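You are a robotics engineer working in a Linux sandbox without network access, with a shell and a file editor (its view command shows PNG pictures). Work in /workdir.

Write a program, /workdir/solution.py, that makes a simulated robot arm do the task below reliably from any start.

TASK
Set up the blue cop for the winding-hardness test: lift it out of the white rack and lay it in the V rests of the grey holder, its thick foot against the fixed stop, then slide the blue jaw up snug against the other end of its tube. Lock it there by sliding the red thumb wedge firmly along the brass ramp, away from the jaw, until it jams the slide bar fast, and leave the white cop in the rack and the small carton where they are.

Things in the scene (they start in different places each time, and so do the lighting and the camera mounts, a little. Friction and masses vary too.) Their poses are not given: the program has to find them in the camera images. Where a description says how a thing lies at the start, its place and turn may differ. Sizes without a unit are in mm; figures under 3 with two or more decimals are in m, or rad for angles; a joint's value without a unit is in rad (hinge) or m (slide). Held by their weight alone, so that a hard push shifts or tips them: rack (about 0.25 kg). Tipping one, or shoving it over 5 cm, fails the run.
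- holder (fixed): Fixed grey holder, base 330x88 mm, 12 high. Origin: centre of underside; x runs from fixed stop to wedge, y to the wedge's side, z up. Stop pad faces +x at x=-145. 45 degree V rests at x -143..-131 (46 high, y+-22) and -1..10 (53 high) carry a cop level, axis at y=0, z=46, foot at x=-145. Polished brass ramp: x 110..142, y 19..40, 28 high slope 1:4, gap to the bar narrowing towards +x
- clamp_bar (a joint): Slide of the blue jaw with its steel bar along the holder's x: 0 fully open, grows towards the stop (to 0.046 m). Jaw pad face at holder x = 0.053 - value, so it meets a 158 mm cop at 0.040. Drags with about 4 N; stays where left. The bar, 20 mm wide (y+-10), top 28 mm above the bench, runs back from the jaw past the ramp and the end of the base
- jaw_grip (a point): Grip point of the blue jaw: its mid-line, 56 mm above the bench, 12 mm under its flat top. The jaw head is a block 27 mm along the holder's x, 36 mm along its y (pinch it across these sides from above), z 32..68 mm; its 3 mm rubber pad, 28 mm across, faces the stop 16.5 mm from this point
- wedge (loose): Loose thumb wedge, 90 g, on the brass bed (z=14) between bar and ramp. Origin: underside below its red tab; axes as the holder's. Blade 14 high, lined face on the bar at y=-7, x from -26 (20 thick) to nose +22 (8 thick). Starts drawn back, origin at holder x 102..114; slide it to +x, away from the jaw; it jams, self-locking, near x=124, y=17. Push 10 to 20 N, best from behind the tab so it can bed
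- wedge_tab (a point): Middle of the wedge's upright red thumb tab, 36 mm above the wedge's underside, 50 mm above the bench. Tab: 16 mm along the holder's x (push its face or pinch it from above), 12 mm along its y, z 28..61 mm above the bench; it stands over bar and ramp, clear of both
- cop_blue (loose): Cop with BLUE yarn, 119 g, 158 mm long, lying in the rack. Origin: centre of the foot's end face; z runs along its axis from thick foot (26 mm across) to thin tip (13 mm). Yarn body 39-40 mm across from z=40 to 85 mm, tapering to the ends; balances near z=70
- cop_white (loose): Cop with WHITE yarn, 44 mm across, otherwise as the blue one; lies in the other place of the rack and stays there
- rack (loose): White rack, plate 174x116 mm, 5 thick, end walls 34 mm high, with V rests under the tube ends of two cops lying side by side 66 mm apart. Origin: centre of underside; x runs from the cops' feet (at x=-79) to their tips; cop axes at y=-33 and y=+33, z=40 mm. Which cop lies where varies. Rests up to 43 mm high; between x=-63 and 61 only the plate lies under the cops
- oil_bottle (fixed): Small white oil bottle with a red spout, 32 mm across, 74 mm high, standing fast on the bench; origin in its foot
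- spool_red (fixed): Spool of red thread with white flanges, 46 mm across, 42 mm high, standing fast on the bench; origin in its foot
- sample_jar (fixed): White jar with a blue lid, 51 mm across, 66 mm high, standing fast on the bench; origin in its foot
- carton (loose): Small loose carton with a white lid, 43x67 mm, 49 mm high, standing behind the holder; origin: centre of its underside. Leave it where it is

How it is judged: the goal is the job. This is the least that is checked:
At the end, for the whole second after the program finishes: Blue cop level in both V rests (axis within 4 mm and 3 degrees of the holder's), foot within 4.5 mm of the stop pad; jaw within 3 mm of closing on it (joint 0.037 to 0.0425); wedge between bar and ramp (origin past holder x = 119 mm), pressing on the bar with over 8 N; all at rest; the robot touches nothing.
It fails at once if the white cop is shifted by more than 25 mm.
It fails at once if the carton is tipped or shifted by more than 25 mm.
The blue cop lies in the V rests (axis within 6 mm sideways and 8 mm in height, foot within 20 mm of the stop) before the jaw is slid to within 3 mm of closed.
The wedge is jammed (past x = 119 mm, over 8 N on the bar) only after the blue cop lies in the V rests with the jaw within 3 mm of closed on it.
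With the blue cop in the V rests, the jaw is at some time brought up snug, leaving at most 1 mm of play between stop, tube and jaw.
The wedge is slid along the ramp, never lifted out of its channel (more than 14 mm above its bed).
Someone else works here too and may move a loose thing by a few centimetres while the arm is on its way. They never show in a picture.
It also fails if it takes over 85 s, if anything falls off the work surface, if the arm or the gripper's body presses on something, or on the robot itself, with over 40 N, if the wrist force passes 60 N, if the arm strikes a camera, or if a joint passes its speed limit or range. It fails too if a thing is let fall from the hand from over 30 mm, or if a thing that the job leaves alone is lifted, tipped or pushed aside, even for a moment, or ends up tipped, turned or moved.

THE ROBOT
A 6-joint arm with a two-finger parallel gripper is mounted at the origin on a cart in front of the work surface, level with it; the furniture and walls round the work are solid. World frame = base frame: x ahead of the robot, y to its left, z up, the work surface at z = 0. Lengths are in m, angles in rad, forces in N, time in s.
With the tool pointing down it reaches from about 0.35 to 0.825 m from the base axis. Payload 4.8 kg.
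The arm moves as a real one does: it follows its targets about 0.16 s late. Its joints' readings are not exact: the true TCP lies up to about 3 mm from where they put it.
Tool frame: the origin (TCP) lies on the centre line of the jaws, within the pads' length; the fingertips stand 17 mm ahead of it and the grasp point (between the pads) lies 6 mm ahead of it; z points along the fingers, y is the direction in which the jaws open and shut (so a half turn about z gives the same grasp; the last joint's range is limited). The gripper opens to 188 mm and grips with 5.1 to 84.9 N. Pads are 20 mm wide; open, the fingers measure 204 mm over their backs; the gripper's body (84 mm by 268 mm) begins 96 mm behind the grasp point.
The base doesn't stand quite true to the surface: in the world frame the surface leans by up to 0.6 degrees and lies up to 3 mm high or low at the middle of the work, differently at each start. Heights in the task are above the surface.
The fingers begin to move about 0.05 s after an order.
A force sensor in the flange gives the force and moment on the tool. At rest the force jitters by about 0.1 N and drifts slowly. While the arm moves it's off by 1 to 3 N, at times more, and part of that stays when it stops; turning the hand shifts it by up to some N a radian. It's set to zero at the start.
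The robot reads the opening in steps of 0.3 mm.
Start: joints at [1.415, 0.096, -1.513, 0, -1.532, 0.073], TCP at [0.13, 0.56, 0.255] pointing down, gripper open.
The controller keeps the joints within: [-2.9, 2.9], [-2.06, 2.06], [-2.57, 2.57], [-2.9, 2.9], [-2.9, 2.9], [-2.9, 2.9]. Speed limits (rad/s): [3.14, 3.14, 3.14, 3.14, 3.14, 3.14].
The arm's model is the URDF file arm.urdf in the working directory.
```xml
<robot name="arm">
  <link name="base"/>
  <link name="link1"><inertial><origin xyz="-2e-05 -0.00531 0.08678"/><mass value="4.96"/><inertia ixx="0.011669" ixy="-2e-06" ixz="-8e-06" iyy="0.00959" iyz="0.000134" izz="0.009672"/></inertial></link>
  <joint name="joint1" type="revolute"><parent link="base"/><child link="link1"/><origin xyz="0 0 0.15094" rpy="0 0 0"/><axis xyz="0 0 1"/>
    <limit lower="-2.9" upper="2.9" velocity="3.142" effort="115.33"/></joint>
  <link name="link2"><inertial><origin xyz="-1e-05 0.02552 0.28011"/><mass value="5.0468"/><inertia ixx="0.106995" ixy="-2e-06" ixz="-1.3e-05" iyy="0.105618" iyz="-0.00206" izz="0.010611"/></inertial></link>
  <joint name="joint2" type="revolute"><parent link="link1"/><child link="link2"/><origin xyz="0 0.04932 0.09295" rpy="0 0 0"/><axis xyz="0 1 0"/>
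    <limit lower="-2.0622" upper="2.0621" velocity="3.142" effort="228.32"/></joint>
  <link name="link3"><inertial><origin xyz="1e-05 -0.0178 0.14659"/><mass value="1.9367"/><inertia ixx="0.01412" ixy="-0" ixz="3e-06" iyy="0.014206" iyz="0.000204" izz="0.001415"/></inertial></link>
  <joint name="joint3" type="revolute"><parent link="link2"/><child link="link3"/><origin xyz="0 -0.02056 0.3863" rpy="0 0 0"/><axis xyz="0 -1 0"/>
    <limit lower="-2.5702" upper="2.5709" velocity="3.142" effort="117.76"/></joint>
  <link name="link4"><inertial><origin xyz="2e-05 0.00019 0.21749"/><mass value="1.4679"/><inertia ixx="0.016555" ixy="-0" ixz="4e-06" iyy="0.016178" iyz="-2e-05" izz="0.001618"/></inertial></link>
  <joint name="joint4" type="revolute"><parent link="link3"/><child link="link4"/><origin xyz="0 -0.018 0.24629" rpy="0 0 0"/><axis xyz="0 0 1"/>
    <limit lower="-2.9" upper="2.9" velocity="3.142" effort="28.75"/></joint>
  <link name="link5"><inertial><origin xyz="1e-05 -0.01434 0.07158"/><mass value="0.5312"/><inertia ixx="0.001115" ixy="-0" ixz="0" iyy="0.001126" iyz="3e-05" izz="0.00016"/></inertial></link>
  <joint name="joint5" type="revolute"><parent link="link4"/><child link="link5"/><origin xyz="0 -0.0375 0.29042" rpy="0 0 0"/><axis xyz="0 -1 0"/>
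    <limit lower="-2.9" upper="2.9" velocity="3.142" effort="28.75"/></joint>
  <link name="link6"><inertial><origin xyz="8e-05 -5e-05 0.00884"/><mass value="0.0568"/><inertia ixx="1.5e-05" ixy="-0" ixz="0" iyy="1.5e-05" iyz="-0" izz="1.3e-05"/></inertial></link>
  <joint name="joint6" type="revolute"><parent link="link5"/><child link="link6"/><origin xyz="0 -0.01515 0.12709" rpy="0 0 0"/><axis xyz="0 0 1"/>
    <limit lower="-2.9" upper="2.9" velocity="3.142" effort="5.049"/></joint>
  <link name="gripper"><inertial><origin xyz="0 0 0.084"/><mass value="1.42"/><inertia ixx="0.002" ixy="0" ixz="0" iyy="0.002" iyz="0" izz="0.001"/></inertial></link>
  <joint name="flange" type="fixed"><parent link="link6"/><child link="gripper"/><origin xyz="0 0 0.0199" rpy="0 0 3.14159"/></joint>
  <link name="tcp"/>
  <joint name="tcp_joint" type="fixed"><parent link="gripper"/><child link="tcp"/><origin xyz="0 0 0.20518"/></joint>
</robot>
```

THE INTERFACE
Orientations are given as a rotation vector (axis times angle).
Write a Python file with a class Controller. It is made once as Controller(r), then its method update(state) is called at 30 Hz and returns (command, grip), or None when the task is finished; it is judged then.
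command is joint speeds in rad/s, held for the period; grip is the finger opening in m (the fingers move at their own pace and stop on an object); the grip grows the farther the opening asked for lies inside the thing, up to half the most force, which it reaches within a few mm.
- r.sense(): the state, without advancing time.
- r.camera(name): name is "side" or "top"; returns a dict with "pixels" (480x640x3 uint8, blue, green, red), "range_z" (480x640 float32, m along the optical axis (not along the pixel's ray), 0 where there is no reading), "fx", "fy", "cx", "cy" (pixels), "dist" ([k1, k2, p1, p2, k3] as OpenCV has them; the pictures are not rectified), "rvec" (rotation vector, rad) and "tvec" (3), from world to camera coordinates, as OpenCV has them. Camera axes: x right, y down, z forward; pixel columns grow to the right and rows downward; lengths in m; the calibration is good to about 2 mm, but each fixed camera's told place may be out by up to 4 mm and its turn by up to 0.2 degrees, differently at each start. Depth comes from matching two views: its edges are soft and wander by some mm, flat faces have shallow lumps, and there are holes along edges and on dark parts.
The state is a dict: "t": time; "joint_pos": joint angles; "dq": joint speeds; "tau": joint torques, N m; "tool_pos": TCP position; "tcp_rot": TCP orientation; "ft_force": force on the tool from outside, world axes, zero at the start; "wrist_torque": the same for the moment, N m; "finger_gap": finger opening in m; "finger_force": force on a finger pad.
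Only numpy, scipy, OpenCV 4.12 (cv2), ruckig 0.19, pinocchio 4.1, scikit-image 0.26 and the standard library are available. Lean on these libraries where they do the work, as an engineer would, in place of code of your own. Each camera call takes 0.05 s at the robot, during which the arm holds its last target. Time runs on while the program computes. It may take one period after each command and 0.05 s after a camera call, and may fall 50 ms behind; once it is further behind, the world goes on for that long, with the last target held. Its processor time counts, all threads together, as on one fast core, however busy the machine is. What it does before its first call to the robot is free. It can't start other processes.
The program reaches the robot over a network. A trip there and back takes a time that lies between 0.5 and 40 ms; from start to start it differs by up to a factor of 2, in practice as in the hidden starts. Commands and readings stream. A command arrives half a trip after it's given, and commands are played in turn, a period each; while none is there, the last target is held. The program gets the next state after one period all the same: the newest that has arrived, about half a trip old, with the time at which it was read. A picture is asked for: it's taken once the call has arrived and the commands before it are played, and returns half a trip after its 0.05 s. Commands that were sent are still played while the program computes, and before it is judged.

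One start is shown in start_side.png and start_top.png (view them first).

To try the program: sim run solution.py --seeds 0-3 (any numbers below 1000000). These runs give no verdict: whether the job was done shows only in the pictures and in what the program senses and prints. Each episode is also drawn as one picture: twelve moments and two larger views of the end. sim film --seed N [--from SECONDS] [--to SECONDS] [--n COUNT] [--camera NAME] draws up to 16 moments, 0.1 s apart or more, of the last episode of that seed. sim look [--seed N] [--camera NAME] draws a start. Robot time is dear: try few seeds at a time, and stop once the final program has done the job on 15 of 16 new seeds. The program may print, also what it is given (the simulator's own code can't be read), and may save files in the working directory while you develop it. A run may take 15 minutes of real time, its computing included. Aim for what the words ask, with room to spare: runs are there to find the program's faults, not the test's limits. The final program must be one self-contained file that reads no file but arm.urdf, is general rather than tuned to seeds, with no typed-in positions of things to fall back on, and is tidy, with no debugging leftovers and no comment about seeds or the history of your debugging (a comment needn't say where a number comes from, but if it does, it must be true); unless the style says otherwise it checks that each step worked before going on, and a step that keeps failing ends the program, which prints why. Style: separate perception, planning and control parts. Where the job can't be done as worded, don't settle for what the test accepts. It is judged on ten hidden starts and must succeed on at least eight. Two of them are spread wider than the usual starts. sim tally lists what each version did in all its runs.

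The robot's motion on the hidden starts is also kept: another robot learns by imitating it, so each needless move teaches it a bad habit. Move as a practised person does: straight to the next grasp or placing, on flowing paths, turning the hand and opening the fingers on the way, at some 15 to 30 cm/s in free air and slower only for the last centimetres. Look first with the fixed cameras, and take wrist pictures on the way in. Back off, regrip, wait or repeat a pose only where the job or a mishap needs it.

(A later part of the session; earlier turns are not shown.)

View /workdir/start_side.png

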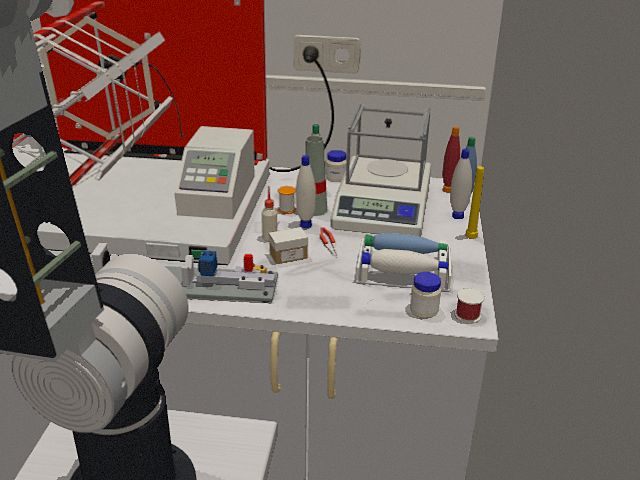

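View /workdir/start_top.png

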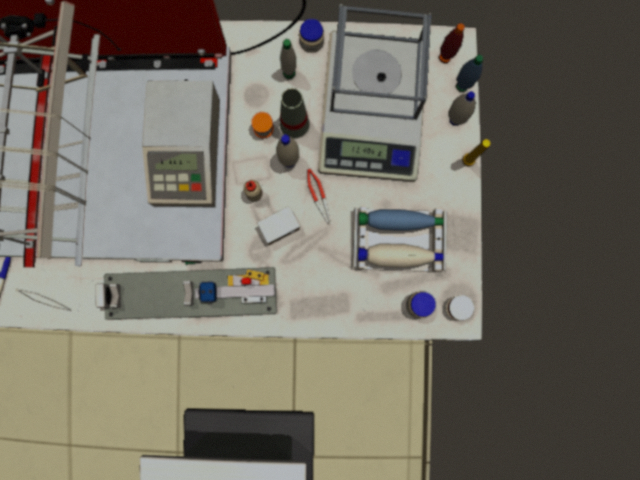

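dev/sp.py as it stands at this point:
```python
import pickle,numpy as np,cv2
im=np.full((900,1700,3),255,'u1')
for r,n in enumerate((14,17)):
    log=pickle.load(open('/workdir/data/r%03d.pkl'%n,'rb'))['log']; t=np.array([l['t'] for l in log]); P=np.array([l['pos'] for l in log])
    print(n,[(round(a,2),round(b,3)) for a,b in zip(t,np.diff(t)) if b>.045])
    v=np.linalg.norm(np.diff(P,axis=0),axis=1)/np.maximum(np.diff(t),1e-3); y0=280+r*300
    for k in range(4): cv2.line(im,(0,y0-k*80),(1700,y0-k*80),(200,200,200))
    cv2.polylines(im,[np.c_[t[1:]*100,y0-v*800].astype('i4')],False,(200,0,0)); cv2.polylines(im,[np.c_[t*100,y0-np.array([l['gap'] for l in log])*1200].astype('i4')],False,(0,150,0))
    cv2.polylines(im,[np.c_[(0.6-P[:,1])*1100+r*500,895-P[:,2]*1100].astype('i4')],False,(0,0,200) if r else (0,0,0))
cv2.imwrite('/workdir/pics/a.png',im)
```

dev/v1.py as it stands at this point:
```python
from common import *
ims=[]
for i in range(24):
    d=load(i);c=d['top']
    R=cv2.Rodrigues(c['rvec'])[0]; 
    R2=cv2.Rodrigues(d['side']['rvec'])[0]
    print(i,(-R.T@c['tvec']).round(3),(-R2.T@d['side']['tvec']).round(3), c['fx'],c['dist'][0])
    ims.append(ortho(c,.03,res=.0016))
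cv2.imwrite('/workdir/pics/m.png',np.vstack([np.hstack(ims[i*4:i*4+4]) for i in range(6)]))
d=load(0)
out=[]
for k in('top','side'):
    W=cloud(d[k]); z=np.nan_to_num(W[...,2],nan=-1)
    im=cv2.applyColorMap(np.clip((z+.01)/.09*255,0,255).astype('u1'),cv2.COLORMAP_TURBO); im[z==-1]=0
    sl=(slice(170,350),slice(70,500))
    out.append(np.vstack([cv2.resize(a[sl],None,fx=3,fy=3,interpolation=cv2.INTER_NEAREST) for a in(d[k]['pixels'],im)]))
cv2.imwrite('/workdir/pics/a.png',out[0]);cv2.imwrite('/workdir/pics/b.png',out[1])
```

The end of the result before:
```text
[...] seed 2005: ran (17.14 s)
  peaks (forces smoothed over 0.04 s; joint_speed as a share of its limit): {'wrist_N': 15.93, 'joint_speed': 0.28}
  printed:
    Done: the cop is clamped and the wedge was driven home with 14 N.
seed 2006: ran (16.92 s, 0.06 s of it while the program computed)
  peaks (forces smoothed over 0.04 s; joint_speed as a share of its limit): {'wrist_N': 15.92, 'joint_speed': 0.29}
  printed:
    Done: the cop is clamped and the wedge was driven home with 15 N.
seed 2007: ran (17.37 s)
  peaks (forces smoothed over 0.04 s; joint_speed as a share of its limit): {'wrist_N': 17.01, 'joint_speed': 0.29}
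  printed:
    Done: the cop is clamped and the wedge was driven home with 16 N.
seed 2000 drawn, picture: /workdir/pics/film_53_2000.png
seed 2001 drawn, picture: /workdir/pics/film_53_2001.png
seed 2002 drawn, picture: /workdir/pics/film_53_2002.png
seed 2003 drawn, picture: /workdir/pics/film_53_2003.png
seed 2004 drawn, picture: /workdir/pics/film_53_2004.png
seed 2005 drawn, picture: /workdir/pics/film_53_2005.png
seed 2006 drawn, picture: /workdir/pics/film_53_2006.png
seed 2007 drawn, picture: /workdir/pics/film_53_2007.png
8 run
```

```bash
cd /workdir; sim run solution.py --seeds 2008-2015 | grep -v "drawn\|printed"; sim tally | tail -3; python - <<'E'
import cv2,glob,numpy as np
fs=sorted(glob.glob('/workdir/pics/film_*_20??.png'),key=lambda f:f[-8:]); ims=[];rk=[]
for f in fs:
    im=cv2.imread(f); c=cv2.resize(im[675+200:675+310,600+70:600+460],None,fx=1.7,fy=1.7,interpolation=cv2.INTER_CUBIC); cv2.putText(c,f[-8:-4],(5,20),0,.6,(0,255,255),2); ims.append(c)
    g=lambda a:cv2.cvtColor(a[85:160,80:240],cv2.COLOR_BGR2GRAY); a,b=g(im[:225,:300]),g(im[450:675,900:]); rk.append(cv2.resize(np.dstack([a,a,b]),None,fx=3,fy=3))
ims+= [ims[0]*0]*2
cv2.imwrite('/workdir/pics/a.png',np.vstack([np.hstack(ims[i:i+3]) for i in range(0,18,3)]))
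cv2.imwrite('/workdir/pics/b.png',np.vstack([np.hstack(rk[i:i+4]) for i in range(0,16,4)]))
E
```

View /workdir/pics/a.png

View /workdir/pics/b.png

```text
seed 2008: ran (17.59 s, 0.08 s of it while the program computed)
  peaks (forces smoothed over 0.04 s; joint_speed as a share of its limit): {'wrist_N': 16.88, 'joint_speed': 0.27}
    Done: the cop is clamped and the wedge was driven home with 15 N.
seed 2009: ran (17.76 s, 0.11 s of it while the program computed)
  peaks (forces smoothed over 0.04 s; joint_speed as a share of its limit): {'wrist_N': 17.38, 'joint_speed': 0.28}
    Done: the cop is clamped and the wedge was driven home with 15 N.
seed 2010: ran (17.51 s)
  peaks (forces smoothed over 0.04 s; joint_speed as a share of its limit): {'wrist_N': 15.18, 'joint_speed': 0.27}
    Done: the cop is clamped and the wedge was driven home with 14 N.
seed 2011: ran (17.17 s)
  peaks (forces smoothed over 0.04 s; joint_speed as a share of its limit): {'wrist_N': 16.0, 'joint_speed': 0.29}
    Done: the cop is clamped and the wedge was driven home with 15 N.
seed 2012: ran (17.03 s, 0.05 s of it while the program computed)
  peaks (forces smoothed over 0.04 s; joint_speed as a share of its limit): {'wrist_N': 16.28, 'joint_speed': 0.28}
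    Done: the cop is clamped and the wedge was driven home with 15 N.
seed 2013: ran (17.35 s, 0.07 s of it while the program computed)
  peaks (forces smoothed over 0.04 s; joint_speed as a share of its limit): {'wrist_N': 15.35, 'joint_speed': 0.25}
    Done: the cop is clamped and the wedge was driven home with 15 N.
seed 2014: ran (17.24 s)
  peaks (forces smoothed over 0.04 s; joint_speed as a share of its limit): {'wrist_N': 16.27, 'joint_speed': 0.26}
    Done: the cop is clamped and the wedge was driven home with 15 N.
seed 2015: ran (17.45 s)
  peaks (forces smoothed over 0.04 s; joint_speed as a share of its limit): {'wrist_N': 15.65, 'joint_speed': 0.24}
    Done: the cop is clamped and the wedge was driven home with 15 N.
8 run
version 10, dev/runf.py: 1 runs, on seeds 113; peak wrist force 15 N, highest fall 0 mm, largest shift of a thing to be left alone 0 mm
version 11, dev/runf.py: 1 runs, on seeds 114; peak wrist force 16 N, highest fall 0 mm, largest shift of a thing to be left alone 2 mm
version 12, solution.py as it stands: 16 runs, on seeds 2000-2015; peak wrist force 17 N, highest fall 0 mm, largest shift of a thing to be left alone 2 mm
```

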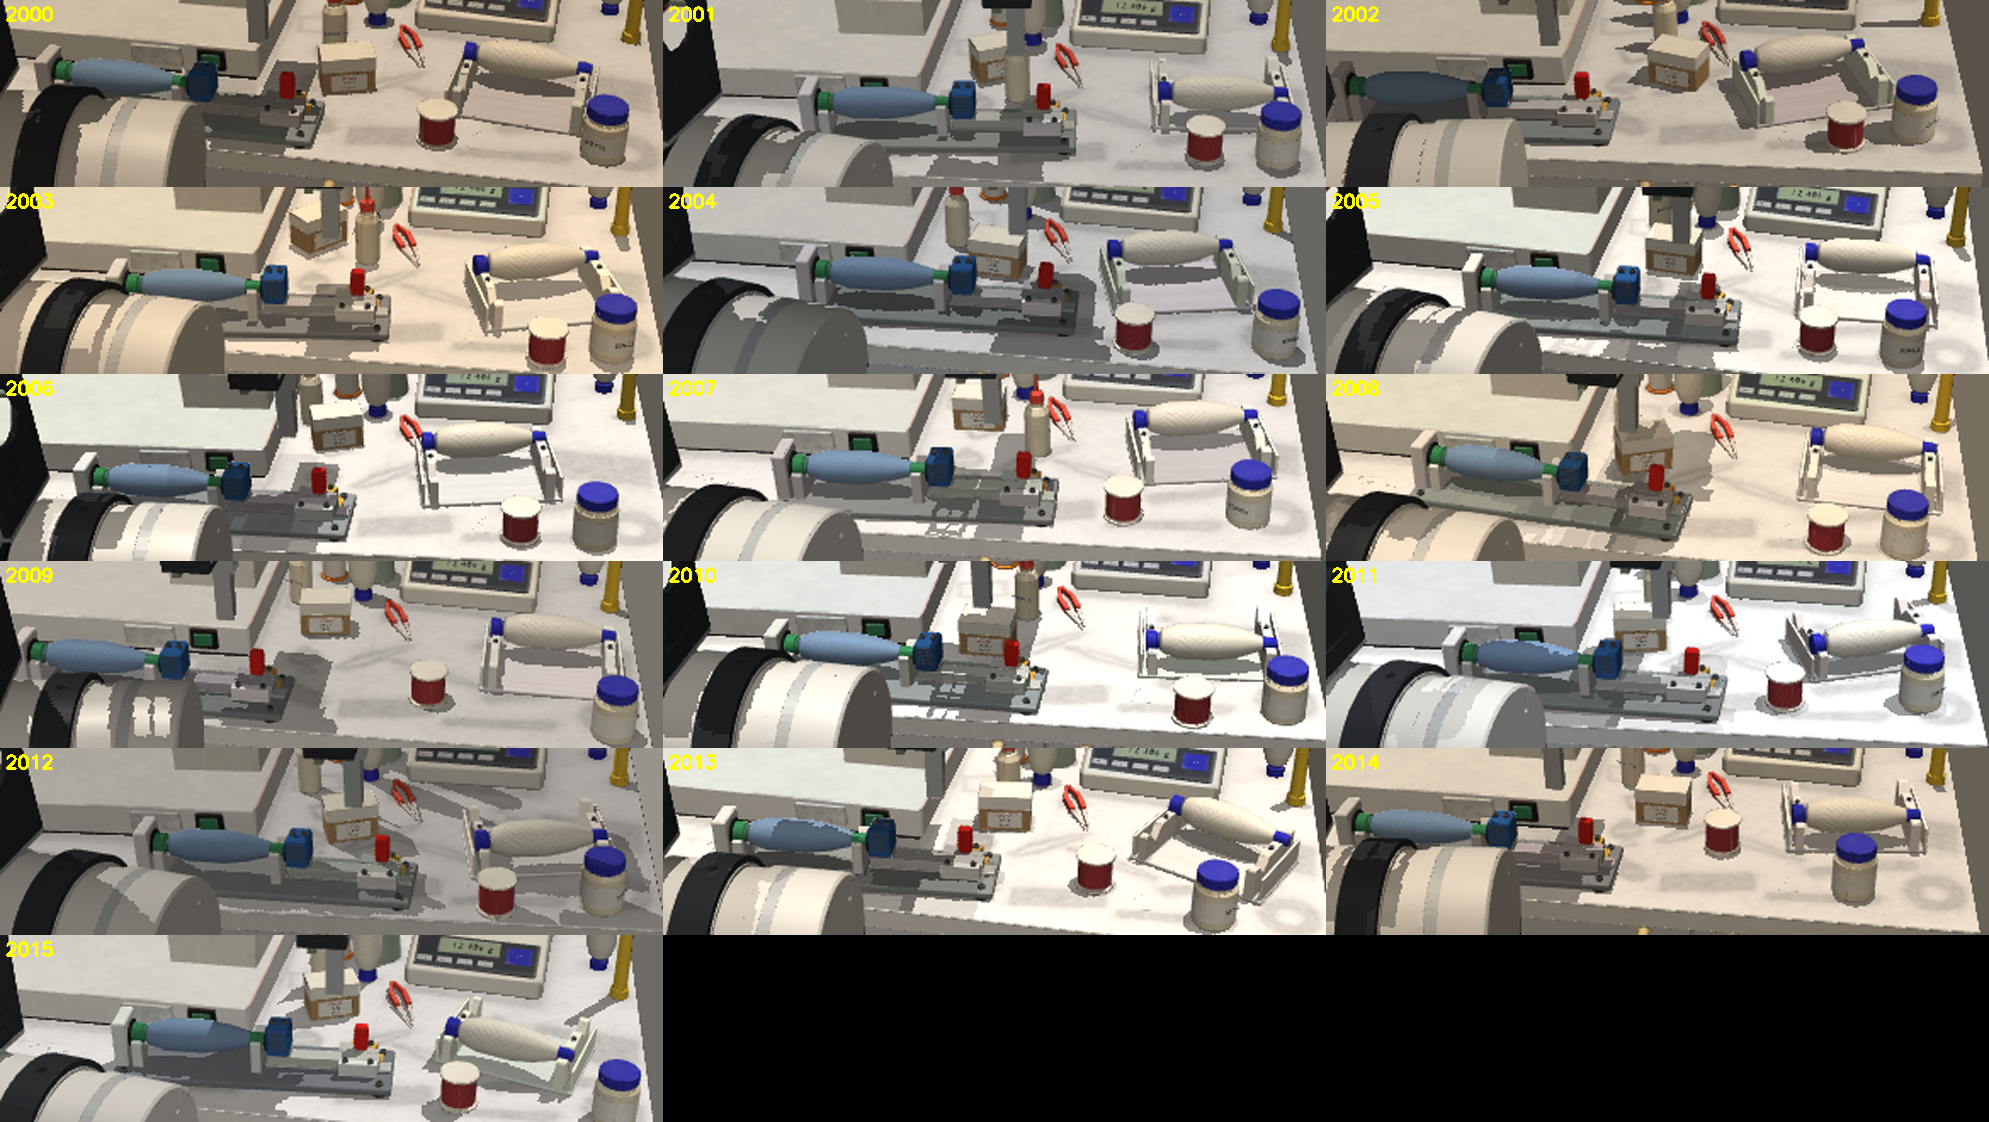

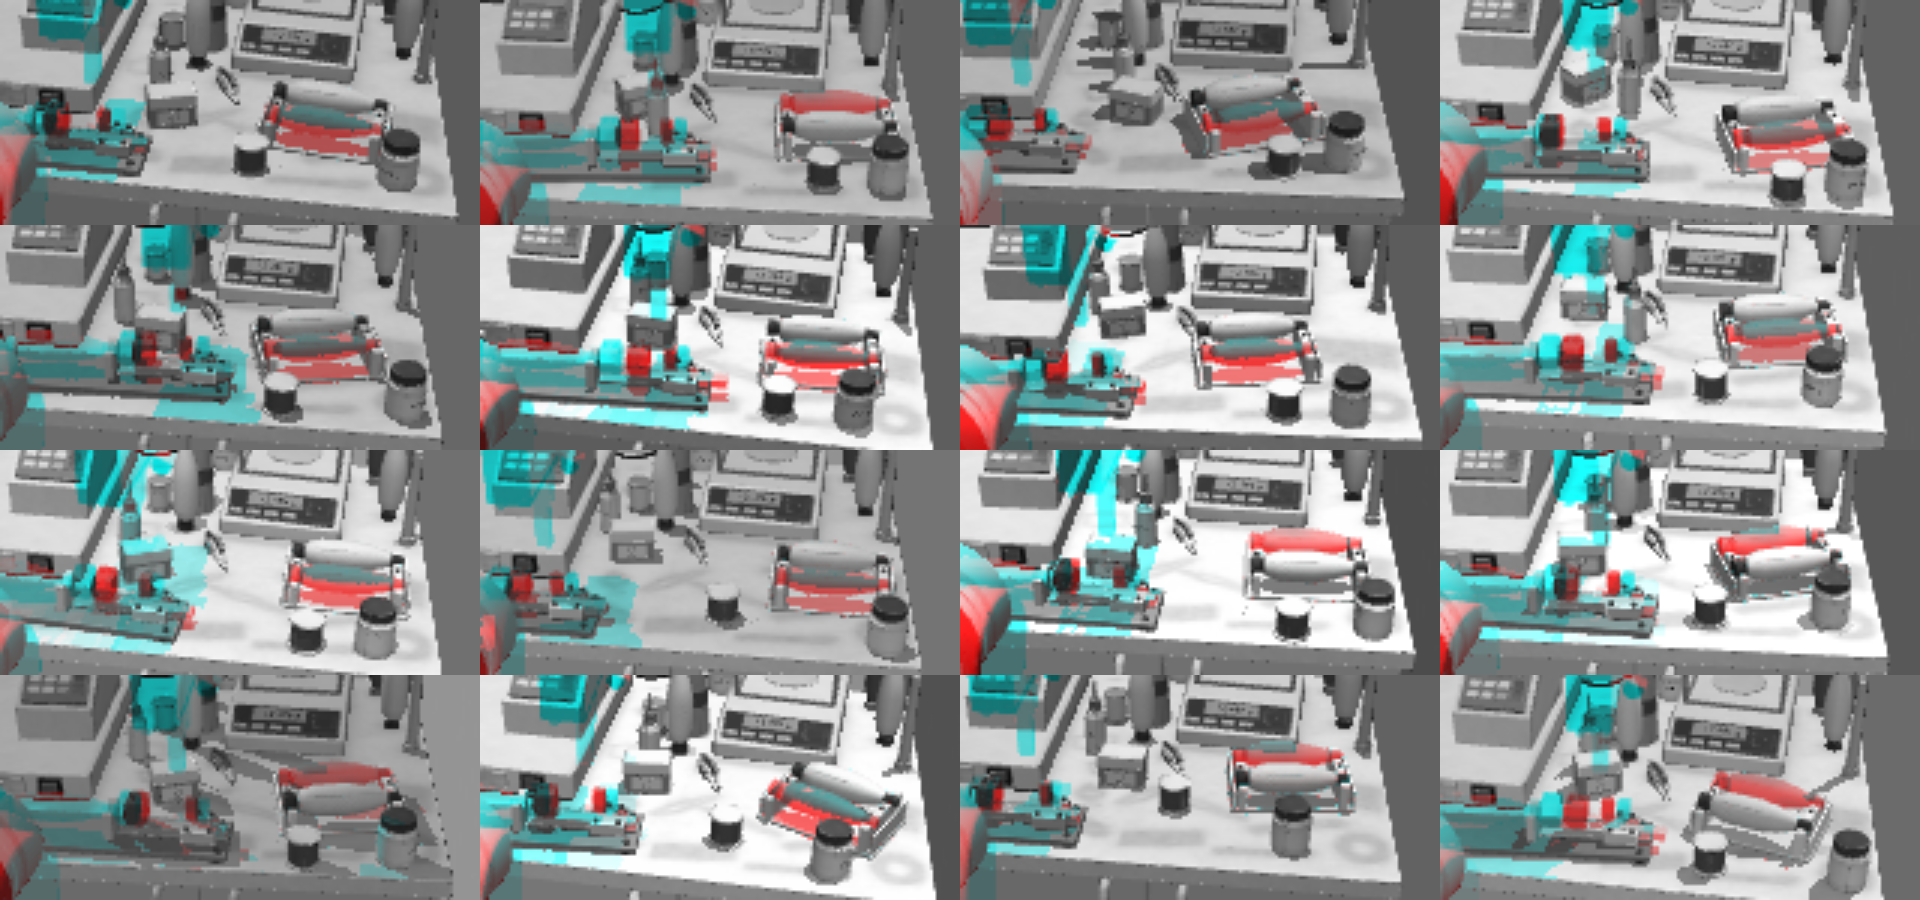

